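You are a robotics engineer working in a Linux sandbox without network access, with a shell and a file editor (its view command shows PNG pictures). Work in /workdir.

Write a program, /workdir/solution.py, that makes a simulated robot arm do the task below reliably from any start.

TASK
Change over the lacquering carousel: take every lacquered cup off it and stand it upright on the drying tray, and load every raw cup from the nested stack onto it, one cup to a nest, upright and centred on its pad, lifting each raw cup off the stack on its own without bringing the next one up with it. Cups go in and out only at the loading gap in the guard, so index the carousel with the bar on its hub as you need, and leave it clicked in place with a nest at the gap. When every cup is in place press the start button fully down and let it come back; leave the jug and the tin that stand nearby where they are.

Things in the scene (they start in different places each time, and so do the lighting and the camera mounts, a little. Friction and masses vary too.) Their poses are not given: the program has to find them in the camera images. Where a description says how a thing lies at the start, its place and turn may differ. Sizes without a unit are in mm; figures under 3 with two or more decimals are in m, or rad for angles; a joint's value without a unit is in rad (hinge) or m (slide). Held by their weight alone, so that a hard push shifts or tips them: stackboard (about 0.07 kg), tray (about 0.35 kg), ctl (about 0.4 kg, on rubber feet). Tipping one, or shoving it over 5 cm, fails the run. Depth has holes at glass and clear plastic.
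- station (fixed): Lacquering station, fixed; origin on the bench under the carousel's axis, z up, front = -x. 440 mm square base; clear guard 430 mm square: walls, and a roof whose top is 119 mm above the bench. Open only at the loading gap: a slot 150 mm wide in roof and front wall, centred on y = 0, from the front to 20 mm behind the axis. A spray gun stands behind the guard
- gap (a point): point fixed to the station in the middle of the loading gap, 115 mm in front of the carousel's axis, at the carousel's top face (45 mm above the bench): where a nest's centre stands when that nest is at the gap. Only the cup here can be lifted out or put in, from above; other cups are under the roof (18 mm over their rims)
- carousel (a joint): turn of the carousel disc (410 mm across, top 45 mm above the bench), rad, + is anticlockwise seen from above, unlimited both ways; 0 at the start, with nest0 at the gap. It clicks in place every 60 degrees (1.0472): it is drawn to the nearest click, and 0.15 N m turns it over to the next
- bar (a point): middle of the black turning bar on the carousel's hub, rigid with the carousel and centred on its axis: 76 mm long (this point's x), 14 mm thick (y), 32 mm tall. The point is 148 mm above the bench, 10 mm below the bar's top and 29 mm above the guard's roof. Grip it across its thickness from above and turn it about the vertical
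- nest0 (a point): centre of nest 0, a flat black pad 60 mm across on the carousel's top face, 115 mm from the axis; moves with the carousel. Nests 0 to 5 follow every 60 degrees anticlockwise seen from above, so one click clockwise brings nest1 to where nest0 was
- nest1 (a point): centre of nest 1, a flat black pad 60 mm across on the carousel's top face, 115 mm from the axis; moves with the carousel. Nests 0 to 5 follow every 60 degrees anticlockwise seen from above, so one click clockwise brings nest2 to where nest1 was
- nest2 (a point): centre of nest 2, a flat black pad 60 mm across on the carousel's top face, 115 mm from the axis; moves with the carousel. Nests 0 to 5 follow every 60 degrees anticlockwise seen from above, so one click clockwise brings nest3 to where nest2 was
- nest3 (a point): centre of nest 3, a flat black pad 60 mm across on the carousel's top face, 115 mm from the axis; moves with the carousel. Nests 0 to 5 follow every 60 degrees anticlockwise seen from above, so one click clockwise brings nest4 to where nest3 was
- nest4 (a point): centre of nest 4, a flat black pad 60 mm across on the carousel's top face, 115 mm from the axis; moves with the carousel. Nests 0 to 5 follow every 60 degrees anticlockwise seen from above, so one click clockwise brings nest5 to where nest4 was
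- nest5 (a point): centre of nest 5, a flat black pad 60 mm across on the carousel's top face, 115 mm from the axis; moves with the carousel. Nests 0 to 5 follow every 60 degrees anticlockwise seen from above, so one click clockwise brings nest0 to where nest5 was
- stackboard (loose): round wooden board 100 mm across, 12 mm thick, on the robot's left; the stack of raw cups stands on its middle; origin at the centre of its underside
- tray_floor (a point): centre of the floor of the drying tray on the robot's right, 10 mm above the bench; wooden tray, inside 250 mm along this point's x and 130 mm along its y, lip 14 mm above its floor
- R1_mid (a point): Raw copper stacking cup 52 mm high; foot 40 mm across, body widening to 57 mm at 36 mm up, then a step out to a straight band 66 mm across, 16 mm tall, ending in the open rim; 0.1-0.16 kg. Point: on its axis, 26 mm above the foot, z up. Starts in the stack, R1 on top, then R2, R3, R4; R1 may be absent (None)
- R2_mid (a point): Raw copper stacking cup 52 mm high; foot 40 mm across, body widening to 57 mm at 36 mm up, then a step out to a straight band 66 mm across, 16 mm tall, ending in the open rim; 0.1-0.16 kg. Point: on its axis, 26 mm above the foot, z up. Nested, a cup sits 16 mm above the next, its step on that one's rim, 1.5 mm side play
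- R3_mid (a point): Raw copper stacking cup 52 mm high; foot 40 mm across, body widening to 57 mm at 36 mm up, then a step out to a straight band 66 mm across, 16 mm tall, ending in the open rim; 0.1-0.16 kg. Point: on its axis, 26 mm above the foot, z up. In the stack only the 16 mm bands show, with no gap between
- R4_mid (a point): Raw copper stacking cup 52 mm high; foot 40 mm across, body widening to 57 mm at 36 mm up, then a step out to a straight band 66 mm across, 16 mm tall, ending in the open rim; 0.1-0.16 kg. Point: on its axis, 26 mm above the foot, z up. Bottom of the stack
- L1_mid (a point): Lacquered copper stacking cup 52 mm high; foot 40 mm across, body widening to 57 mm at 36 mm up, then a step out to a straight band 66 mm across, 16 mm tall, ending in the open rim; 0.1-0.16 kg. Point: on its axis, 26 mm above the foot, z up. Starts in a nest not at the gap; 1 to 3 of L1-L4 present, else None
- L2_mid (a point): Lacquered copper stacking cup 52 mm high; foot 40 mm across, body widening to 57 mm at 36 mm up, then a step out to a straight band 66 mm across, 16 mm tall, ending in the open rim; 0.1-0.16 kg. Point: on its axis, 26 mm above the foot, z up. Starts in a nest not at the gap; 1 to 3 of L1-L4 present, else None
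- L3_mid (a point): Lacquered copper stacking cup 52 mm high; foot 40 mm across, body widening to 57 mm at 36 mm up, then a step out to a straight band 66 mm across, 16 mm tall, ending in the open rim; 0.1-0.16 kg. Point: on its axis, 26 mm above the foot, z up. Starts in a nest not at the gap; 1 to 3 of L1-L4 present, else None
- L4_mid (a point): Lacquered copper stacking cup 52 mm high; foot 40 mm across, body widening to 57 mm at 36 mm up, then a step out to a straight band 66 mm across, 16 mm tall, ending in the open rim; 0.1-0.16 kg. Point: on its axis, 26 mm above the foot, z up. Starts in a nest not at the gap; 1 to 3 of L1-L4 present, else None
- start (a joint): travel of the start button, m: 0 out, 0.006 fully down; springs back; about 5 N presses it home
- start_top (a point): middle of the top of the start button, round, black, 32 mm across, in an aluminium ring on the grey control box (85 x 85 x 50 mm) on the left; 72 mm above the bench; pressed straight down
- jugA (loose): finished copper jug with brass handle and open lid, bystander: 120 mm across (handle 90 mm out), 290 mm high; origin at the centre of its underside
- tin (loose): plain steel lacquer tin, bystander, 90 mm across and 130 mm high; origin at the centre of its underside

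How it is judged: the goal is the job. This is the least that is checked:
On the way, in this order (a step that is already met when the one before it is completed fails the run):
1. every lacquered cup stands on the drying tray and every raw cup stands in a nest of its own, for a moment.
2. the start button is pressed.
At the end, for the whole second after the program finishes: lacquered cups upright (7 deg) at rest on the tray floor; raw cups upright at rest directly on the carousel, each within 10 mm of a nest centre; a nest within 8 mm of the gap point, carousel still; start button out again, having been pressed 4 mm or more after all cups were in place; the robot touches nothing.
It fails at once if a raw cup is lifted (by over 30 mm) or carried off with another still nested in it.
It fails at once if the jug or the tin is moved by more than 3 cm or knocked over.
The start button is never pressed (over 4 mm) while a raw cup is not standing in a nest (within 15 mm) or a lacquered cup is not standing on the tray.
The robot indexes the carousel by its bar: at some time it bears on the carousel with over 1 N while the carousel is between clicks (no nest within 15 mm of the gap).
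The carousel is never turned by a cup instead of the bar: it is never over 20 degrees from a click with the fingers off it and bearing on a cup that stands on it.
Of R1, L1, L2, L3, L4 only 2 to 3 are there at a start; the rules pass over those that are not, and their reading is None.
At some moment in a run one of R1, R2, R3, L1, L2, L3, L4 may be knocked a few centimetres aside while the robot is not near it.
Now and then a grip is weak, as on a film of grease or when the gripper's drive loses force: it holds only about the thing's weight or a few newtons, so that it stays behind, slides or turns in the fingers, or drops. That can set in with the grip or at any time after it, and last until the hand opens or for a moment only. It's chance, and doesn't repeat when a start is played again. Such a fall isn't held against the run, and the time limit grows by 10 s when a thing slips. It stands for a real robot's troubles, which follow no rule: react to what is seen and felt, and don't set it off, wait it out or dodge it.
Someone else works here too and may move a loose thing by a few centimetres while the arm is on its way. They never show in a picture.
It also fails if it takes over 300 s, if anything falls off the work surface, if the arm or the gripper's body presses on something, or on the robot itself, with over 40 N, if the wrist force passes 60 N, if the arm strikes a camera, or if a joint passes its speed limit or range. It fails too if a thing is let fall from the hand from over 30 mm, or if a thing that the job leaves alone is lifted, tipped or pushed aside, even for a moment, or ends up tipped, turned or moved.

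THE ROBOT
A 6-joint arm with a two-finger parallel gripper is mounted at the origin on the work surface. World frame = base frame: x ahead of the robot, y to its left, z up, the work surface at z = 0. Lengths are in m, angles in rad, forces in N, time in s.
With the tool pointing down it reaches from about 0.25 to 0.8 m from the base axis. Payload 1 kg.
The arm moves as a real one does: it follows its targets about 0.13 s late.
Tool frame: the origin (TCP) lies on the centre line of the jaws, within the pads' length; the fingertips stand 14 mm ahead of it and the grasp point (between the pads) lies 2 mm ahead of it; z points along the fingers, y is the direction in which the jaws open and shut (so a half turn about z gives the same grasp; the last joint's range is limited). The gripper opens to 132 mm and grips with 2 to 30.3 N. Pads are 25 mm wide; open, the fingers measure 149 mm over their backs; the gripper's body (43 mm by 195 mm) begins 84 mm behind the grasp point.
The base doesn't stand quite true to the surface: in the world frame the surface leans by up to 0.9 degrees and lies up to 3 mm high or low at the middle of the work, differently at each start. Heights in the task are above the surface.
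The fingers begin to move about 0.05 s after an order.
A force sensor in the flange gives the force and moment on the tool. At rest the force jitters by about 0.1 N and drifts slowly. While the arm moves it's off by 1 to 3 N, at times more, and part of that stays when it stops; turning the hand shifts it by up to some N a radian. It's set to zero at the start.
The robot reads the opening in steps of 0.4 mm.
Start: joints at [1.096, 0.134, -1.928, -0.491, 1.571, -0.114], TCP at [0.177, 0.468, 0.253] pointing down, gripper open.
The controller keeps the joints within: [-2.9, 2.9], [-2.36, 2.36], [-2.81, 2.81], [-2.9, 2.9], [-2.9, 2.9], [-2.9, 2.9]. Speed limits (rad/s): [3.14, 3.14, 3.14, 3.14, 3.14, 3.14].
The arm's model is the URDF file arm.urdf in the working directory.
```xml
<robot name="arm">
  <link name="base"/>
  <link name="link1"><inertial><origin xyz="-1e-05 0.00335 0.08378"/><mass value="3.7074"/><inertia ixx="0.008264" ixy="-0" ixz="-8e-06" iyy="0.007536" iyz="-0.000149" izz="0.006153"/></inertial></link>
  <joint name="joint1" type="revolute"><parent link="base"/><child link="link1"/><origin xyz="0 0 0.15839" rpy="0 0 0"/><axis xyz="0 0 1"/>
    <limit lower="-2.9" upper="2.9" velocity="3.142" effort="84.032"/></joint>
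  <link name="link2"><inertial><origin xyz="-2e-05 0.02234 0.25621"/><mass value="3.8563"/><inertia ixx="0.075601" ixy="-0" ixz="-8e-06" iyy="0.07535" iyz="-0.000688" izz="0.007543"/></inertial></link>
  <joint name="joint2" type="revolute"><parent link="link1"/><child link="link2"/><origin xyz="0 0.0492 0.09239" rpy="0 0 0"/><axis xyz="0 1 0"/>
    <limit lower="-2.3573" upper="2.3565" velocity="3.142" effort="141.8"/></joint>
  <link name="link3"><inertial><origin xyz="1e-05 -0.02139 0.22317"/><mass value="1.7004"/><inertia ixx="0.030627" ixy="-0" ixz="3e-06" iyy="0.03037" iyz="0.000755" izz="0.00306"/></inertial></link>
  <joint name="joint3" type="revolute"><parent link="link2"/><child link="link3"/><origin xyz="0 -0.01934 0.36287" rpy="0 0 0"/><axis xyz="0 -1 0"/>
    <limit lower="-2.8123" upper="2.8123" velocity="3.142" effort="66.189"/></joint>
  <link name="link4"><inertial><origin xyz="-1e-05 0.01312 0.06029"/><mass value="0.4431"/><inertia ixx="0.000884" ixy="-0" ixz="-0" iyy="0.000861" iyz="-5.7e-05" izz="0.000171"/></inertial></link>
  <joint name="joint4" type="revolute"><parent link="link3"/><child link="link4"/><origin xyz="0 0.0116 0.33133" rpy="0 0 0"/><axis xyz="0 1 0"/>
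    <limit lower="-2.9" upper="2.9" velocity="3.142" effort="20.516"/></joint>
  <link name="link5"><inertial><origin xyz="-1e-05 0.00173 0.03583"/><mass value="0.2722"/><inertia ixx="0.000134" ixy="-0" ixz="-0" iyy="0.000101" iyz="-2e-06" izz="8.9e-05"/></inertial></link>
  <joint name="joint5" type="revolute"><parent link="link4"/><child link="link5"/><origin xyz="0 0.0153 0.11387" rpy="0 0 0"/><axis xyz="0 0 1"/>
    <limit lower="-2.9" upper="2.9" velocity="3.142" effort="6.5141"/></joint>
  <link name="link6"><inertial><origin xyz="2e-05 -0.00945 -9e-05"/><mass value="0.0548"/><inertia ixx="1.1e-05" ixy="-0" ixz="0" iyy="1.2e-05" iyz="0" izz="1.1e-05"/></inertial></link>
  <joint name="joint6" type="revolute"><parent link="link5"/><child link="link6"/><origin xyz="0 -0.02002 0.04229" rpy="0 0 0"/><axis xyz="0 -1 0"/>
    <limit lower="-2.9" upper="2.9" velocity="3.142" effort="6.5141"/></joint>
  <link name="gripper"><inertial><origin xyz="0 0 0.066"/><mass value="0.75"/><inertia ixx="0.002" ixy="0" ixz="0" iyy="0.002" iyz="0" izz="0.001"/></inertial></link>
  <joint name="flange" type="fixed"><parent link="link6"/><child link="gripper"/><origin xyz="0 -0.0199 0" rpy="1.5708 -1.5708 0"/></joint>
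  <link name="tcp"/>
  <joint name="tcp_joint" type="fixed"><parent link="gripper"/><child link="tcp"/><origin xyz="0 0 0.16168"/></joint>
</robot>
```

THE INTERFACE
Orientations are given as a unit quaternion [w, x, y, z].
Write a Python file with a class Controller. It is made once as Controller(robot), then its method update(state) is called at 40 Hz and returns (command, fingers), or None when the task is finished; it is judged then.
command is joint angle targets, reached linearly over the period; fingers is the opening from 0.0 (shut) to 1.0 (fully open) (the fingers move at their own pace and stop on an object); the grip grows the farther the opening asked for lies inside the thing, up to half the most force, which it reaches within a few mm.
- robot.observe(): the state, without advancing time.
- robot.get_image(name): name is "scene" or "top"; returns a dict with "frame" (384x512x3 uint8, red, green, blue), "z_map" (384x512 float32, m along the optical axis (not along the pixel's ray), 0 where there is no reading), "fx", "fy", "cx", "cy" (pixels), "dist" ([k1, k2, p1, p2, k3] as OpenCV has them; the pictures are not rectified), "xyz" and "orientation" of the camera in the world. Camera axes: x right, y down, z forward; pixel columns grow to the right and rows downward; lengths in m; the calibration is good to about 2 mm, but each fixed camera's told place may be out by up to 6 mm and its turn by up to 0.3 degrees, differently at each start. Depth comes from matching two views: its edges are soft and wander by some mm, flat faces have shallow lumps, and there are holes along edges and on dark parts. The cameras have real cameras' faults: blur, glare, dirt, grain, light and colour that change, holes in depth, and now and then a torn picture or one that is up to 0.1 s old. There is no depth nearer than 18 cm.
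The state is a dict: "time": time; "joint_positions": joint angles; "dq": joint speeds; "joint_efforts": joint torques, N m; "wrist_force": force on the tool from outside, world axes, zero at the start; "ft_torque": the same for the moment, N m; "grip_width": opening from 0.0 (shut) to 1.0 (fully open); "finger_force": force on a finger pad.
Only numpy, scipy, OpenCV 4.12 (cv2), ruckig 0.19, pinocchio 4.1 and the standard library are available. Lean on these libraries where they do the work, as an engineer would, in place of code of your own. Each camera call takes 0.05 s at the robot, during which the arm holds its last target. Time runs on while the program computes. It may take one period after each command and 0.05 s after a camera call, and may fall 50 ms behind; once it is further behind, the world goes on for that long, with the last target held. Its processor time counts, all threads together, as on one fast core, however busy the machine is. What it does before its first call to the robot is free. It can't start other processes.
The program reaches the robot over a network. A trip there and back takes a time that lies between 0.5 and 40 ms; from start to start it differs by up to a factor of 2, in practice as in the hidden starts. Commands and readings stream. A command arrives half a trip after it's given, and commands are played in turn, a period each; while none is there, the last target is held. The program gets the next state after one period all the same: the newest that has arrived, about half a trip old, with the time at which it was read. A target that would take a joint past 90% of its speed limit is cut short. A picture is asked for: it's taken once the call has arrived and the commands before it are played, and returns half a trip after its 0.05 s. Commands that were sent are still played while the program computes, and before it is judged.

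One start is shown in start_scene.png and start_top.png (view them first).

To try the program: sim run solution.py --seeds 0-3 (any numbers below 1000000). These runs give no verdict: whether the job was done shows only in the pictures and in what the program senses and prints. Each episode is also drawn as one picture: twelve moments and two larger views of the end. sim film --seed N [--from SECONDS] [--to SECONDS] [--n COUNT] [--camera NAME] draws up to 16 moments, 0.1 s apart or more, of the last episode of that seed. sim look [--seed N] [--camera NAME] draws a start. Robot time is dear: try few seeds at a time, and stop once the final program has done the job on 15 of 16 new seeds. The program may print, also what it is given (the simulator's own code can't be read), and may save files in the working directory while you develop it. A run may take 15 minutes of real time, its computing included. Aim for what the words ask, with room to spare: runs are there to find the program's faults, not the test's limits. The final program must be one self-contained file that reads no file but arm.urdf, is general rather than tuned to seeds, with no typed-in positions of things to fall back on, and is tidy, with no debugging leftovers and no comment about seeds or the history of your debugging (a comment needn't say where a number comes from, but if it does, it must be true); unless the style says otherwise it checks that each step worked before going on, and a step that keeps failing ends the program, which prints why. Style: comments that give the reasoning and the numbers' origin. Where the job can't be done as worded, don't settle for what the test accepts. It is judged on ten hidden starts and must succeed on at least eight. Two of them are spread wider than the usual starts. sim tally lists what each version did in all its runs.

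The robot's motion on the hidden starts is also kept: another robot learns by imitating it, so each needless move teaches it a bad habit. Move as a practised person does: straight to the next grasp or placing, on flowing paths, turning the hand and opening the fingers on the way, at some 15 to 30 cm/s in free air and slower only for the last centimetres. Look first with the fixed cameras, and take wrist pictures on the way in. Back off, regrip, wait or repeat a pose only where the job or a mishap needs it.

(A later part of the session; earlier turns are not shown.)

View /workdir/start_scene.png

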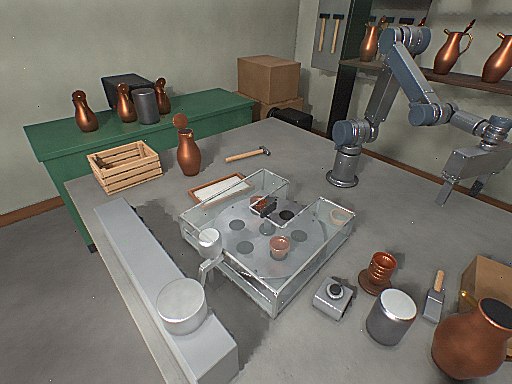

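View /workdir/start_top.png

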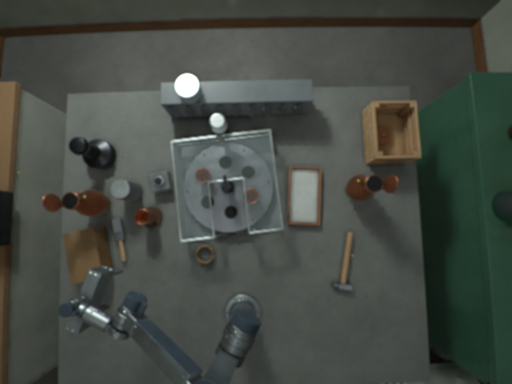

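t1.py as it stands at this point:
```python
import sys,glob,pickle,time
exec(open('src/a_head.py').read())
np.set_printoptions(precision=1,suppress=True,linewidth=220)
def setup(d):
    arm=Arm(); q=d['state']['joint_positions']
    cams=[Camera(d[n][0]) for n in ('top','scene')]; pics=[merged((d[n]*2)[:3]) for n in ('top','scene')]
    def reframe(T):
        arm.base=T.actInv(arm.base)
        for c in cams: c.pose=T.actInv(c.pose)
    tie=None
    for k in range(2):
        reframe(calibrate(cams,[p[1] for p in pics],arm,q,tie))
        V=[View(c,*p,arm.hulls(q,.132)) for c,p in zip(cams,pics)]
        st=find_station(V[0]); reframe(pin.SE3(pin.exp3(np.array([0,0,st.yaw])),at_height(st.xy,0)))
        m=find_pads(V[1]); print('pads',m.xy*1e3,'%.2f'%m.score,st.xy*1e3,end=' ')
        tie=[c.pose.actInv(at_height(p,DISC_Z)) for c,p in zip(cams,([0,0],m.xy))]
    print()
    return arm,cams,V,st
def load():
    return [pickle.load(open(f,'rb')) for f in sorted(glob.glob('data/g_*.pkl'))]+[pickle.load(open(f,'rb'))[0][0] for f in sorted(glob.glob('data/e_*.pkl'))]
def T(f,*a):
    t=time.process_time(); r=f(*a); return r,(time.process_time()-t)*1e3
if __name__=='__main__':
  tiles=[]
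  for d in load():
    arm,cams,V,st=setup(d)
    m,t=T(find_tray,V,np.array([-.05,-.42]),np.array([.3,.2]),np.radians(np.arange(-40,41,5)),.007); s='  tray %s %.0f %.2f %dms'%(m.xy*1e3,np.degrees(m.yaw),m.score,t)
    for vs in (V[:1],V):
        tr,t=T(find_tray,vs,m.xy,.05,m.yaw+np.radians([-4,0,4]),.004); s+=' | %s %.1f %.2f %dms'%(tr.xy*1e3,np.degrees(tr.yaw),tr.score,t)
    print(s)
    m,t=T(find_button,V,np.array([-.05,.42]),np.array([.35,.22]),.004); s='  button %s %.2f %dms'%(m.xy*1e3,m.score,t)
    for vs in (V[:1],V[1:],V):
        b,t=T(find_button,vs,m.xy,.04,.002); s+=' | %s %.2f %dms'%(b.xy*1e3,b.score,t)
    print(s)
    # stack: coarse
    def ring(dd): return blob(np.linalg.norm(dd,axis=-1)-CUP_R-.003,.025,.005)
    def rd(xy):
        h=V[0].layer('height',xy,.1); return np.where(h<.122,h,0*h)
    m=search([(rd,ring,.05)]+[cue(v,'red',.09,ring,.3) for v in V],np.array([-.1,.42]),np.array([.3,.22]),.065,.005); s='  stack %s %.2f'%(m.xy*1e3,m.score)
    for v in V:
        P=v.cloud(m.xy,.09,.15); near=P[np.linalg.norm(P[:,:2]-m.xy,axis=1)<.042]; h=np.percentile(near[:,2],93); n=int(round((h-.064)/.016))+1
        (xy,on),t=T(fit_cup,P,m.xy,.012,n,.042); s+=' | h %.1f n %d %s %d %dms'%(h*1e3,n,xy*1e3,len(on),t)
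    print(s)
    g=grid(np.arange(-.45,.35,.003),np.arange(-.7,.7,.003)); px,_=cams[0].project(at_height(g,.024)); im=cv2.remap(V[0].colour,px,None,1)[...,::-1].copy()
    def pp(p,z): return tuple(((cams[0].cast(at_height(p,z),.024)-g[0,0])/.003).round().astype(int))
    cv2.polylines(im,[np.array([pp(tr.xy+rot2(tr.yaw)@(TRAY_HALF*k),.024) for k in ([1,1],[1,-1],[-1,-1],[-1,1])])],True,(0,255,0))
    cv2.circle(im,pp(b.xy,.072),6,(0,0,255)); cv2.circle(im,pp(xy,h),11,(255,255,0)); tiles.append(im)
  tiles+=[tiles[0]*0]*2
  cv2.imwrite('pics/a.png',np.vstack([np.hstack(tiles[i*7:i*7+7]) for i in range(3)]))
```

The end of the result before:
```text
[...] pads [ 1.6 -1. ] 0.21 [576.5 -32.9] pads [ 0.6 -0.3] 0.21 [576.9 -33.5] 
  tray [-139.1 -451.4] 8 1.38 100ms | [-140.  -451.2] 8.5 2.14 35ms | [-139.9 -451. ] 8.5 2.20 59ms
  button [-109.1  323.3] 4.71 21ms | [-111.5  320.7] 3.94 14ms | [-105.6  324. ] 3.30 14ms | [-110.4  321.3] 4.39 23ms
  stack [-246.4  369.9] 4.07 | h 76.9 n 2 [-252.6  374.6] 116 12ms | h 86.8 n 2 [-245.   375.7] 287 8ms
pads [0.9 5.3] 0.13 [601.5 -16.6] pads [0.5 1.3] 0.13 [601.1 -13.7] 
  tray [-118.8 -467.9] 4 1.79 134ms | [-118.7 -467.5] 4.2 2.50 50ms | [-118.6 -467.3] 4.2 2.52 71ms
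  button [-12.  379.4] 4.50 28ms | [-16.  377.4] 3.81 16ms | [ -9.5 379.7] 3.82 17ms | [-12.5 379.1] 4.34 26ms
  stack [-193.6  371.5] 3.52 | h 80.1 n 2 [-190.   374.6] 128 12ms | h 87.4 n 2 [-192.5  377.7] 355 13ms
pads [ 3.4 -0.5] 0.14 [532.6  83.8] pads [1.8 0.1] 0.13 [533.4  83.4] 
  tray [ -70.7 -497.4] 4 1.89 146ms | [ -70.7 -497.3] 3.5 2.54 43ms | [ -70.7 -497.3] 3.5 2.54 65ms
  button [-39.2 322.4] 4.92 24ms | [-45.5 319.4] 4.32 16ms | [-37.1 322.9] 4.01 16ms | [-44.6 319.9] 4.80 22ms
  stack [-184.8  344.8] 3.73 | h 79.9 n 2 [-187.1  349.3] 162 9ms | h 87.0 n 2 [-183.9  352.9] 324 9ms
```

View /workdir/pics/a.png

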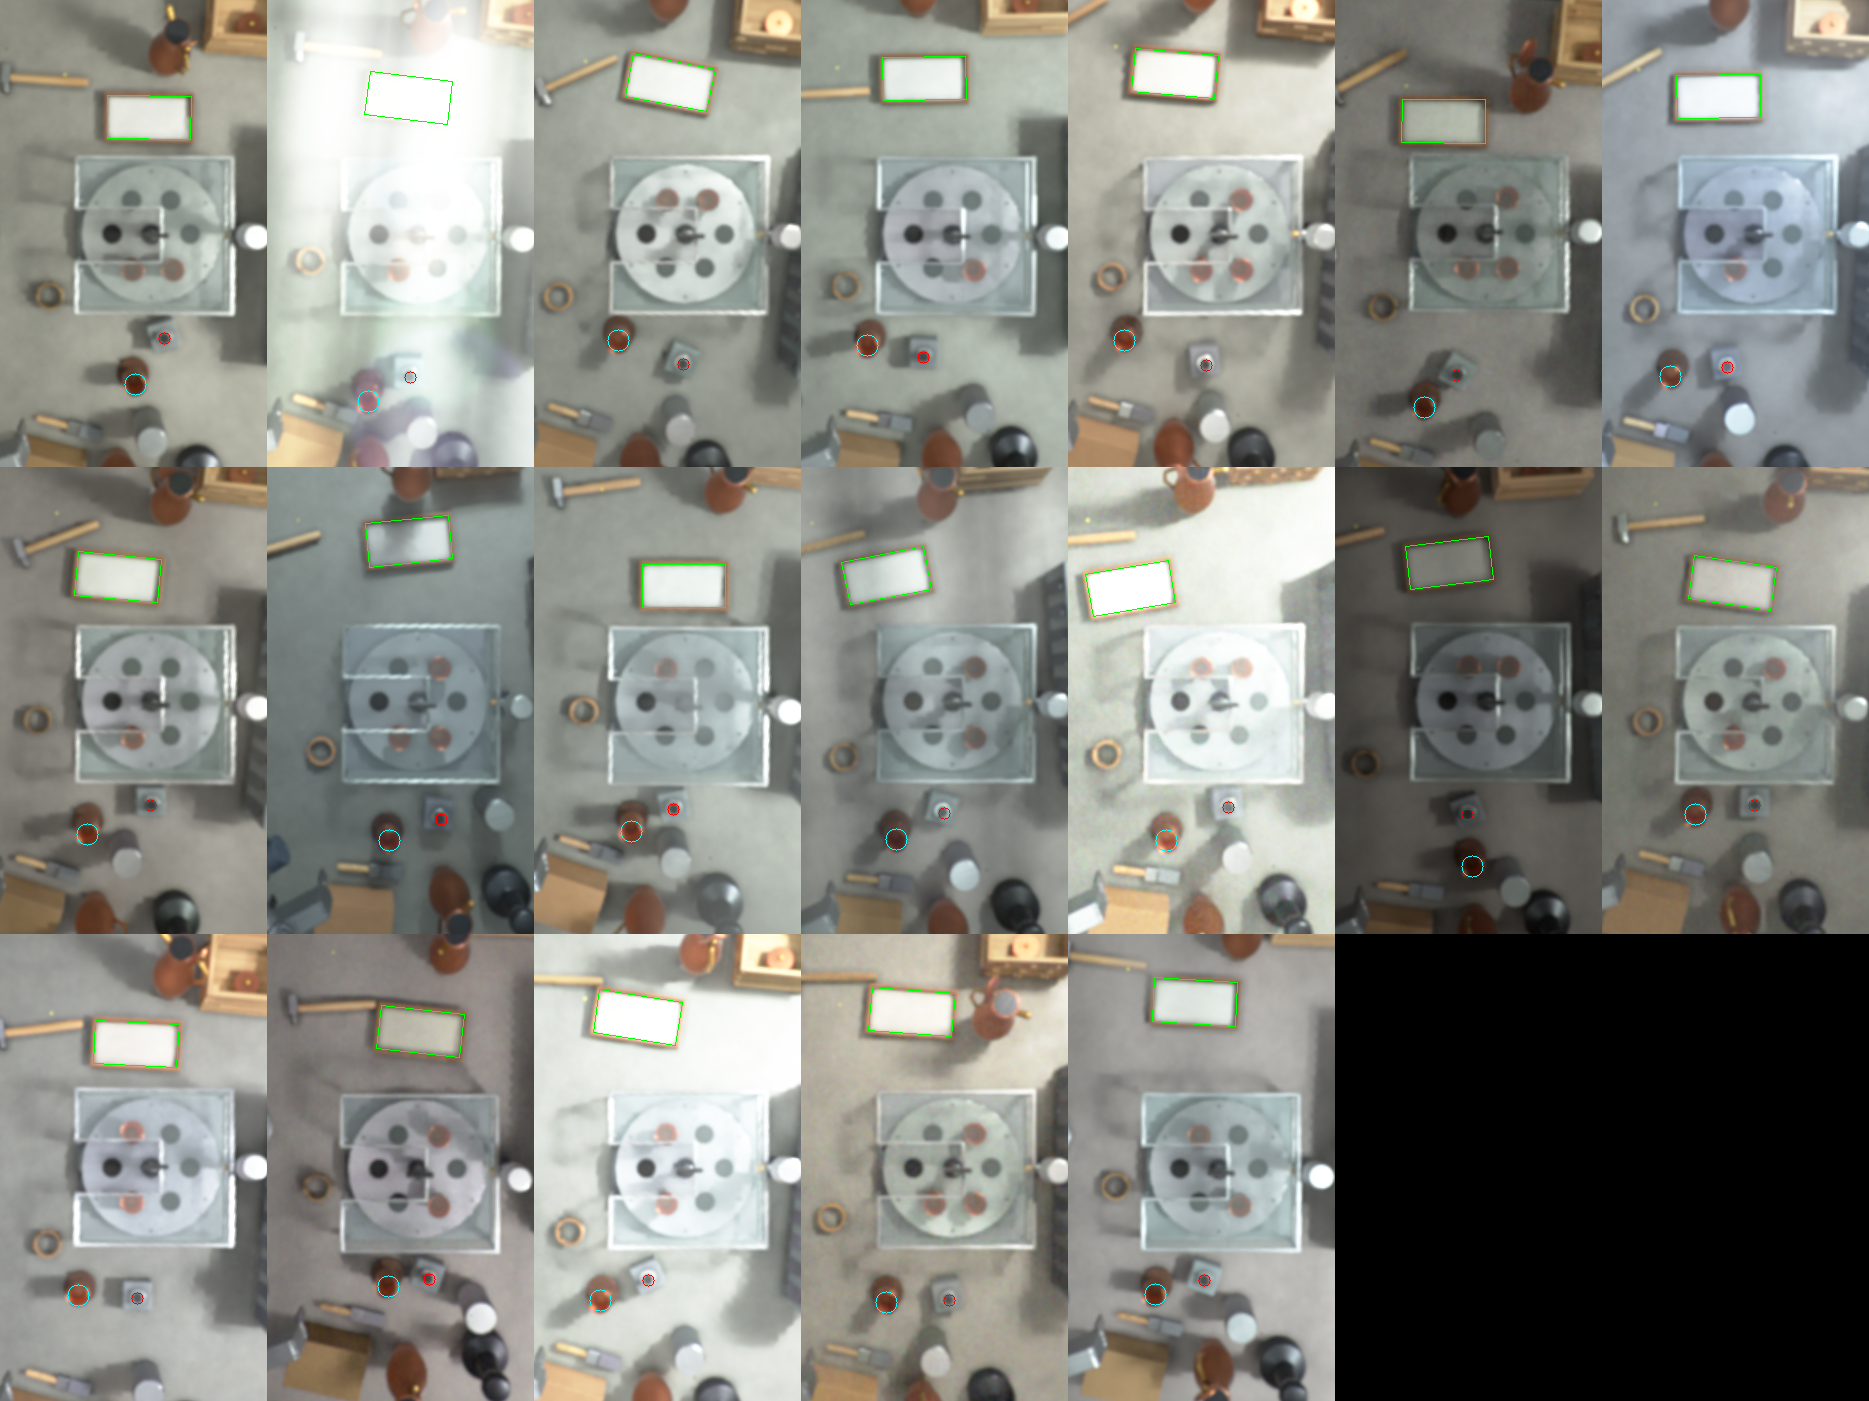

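```bash
cd /workdir; cat > t2.py <<'E'
exec(open('t1.py').read().split("if __name__")[0])
def crop(v,c,polys,r=26,k=6,depth=False):
    p=v.camera.project(c)[0].round().astype(int); sl=np.s_[p[1]-r:p[1]+r,p[0]-r:p[0]+r]
    im=v.colour[sl][...,::-1]
    if depth:
        z=v.camera.project(c)[1]; im=cv2.applyColorMap(np.nan_to_num(np.clip((v.depth[sl]-z+.06)/.18*255,0,255)).astype(np.uint8),cv2.COLORMAP_TURBO)
    im=cv2.resize(im,None,fx=k,fy=k,interpolation=cv2.INTER_CUBIC if not depth else 0)
    for P,col in polys:
        q=(v.camera.project(P)[0]-p+r+.5)*k
        cv2.polylines(im,[cv2.convexHull(q.round().astype(np.int32))],True,col,1)
    return im
if __name__=='__main__':
  rows=[]
  for d in load()[2:7]:
    arm,cams,V,st=setup(d)
    def ring(dd): return blob(np.linalg.norm(dd,axis=-1)-CUP_R-.003,.025,.005)
    def rd(xy):
        h=V[0].layer('height',xy,.1); return np.where(h<.122,h,0*h)
    m=search([(rd,ring,.05)]+[cue(v,'red',.09,ring,.3) for v in V],np.array([-.1,.42]),np.array([.3,.22]),.065,.005)
    P=V[1].cloud(m.xy,.09,.15); near=P[np.linalg.norm(P[:,:2]-m.xy,axis=1)<.042]; h=np.percentile(near[:,2],93); n=int(round((h+.009-.064)/.016))+1
    xy,on=fit_cup(P,m.xy,.012,n,.042)
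    pol=[(cup_rings(at_height(xy,.012),count=n),(0,255,0)),(at_height(xy+circle(.05),.012),(255,255,0)),(at_height(xy+circle(.033),.048+.016*n),(255,255,0))]
    b=find_button(V,np.array([-.05,.42]),np.array([.35,.22]),.004); b=find_button(V[1:],b.xy,.02,.002)
    pb=[(at_height(b.xy+circle(.016),.072),(0,255,0))]
    rows.append(np.hstack([crop(v,at_height(xy,.06),pol,depth=dd) for v in V for dd in (0,1)]+[crop(v,at_height(b.xy,.06),pb,13,12) for v in V]))
  cv2.imwrite('pics/a.png',np.vstack(rows))
E
export OMP_NUM_THREADS=1 OPENBLAS_NUM_THREADS=1; python3 t2.py
```

View /workdir/pics/a.png

```text
pads [1.6 0.5] 0.30 [591.1 -25.6] pads [ 0.9 -0.4] 0.31 [591.4 -24.8] 
pads [-0.4  5.4] 0.21 [569.8   0. ] pads [-0.1  2.3] 0.21 [569.1   2.1] 
pads [3.6 3.3] 0.21 [594.6   6.5] pads [1.8 1.3] 0.20 [595.4   8.6] 
pads [0.2 1.5] 0.18 [ 527.7 -117.7] pads [-0.4  0.7] 0.18 [ 527.7 -117.1] 
pads [4.5 4.6] 0.14 [598.1 -47.5] pads [2.3 3. ] 0.14 [598.4 -46. ]
```

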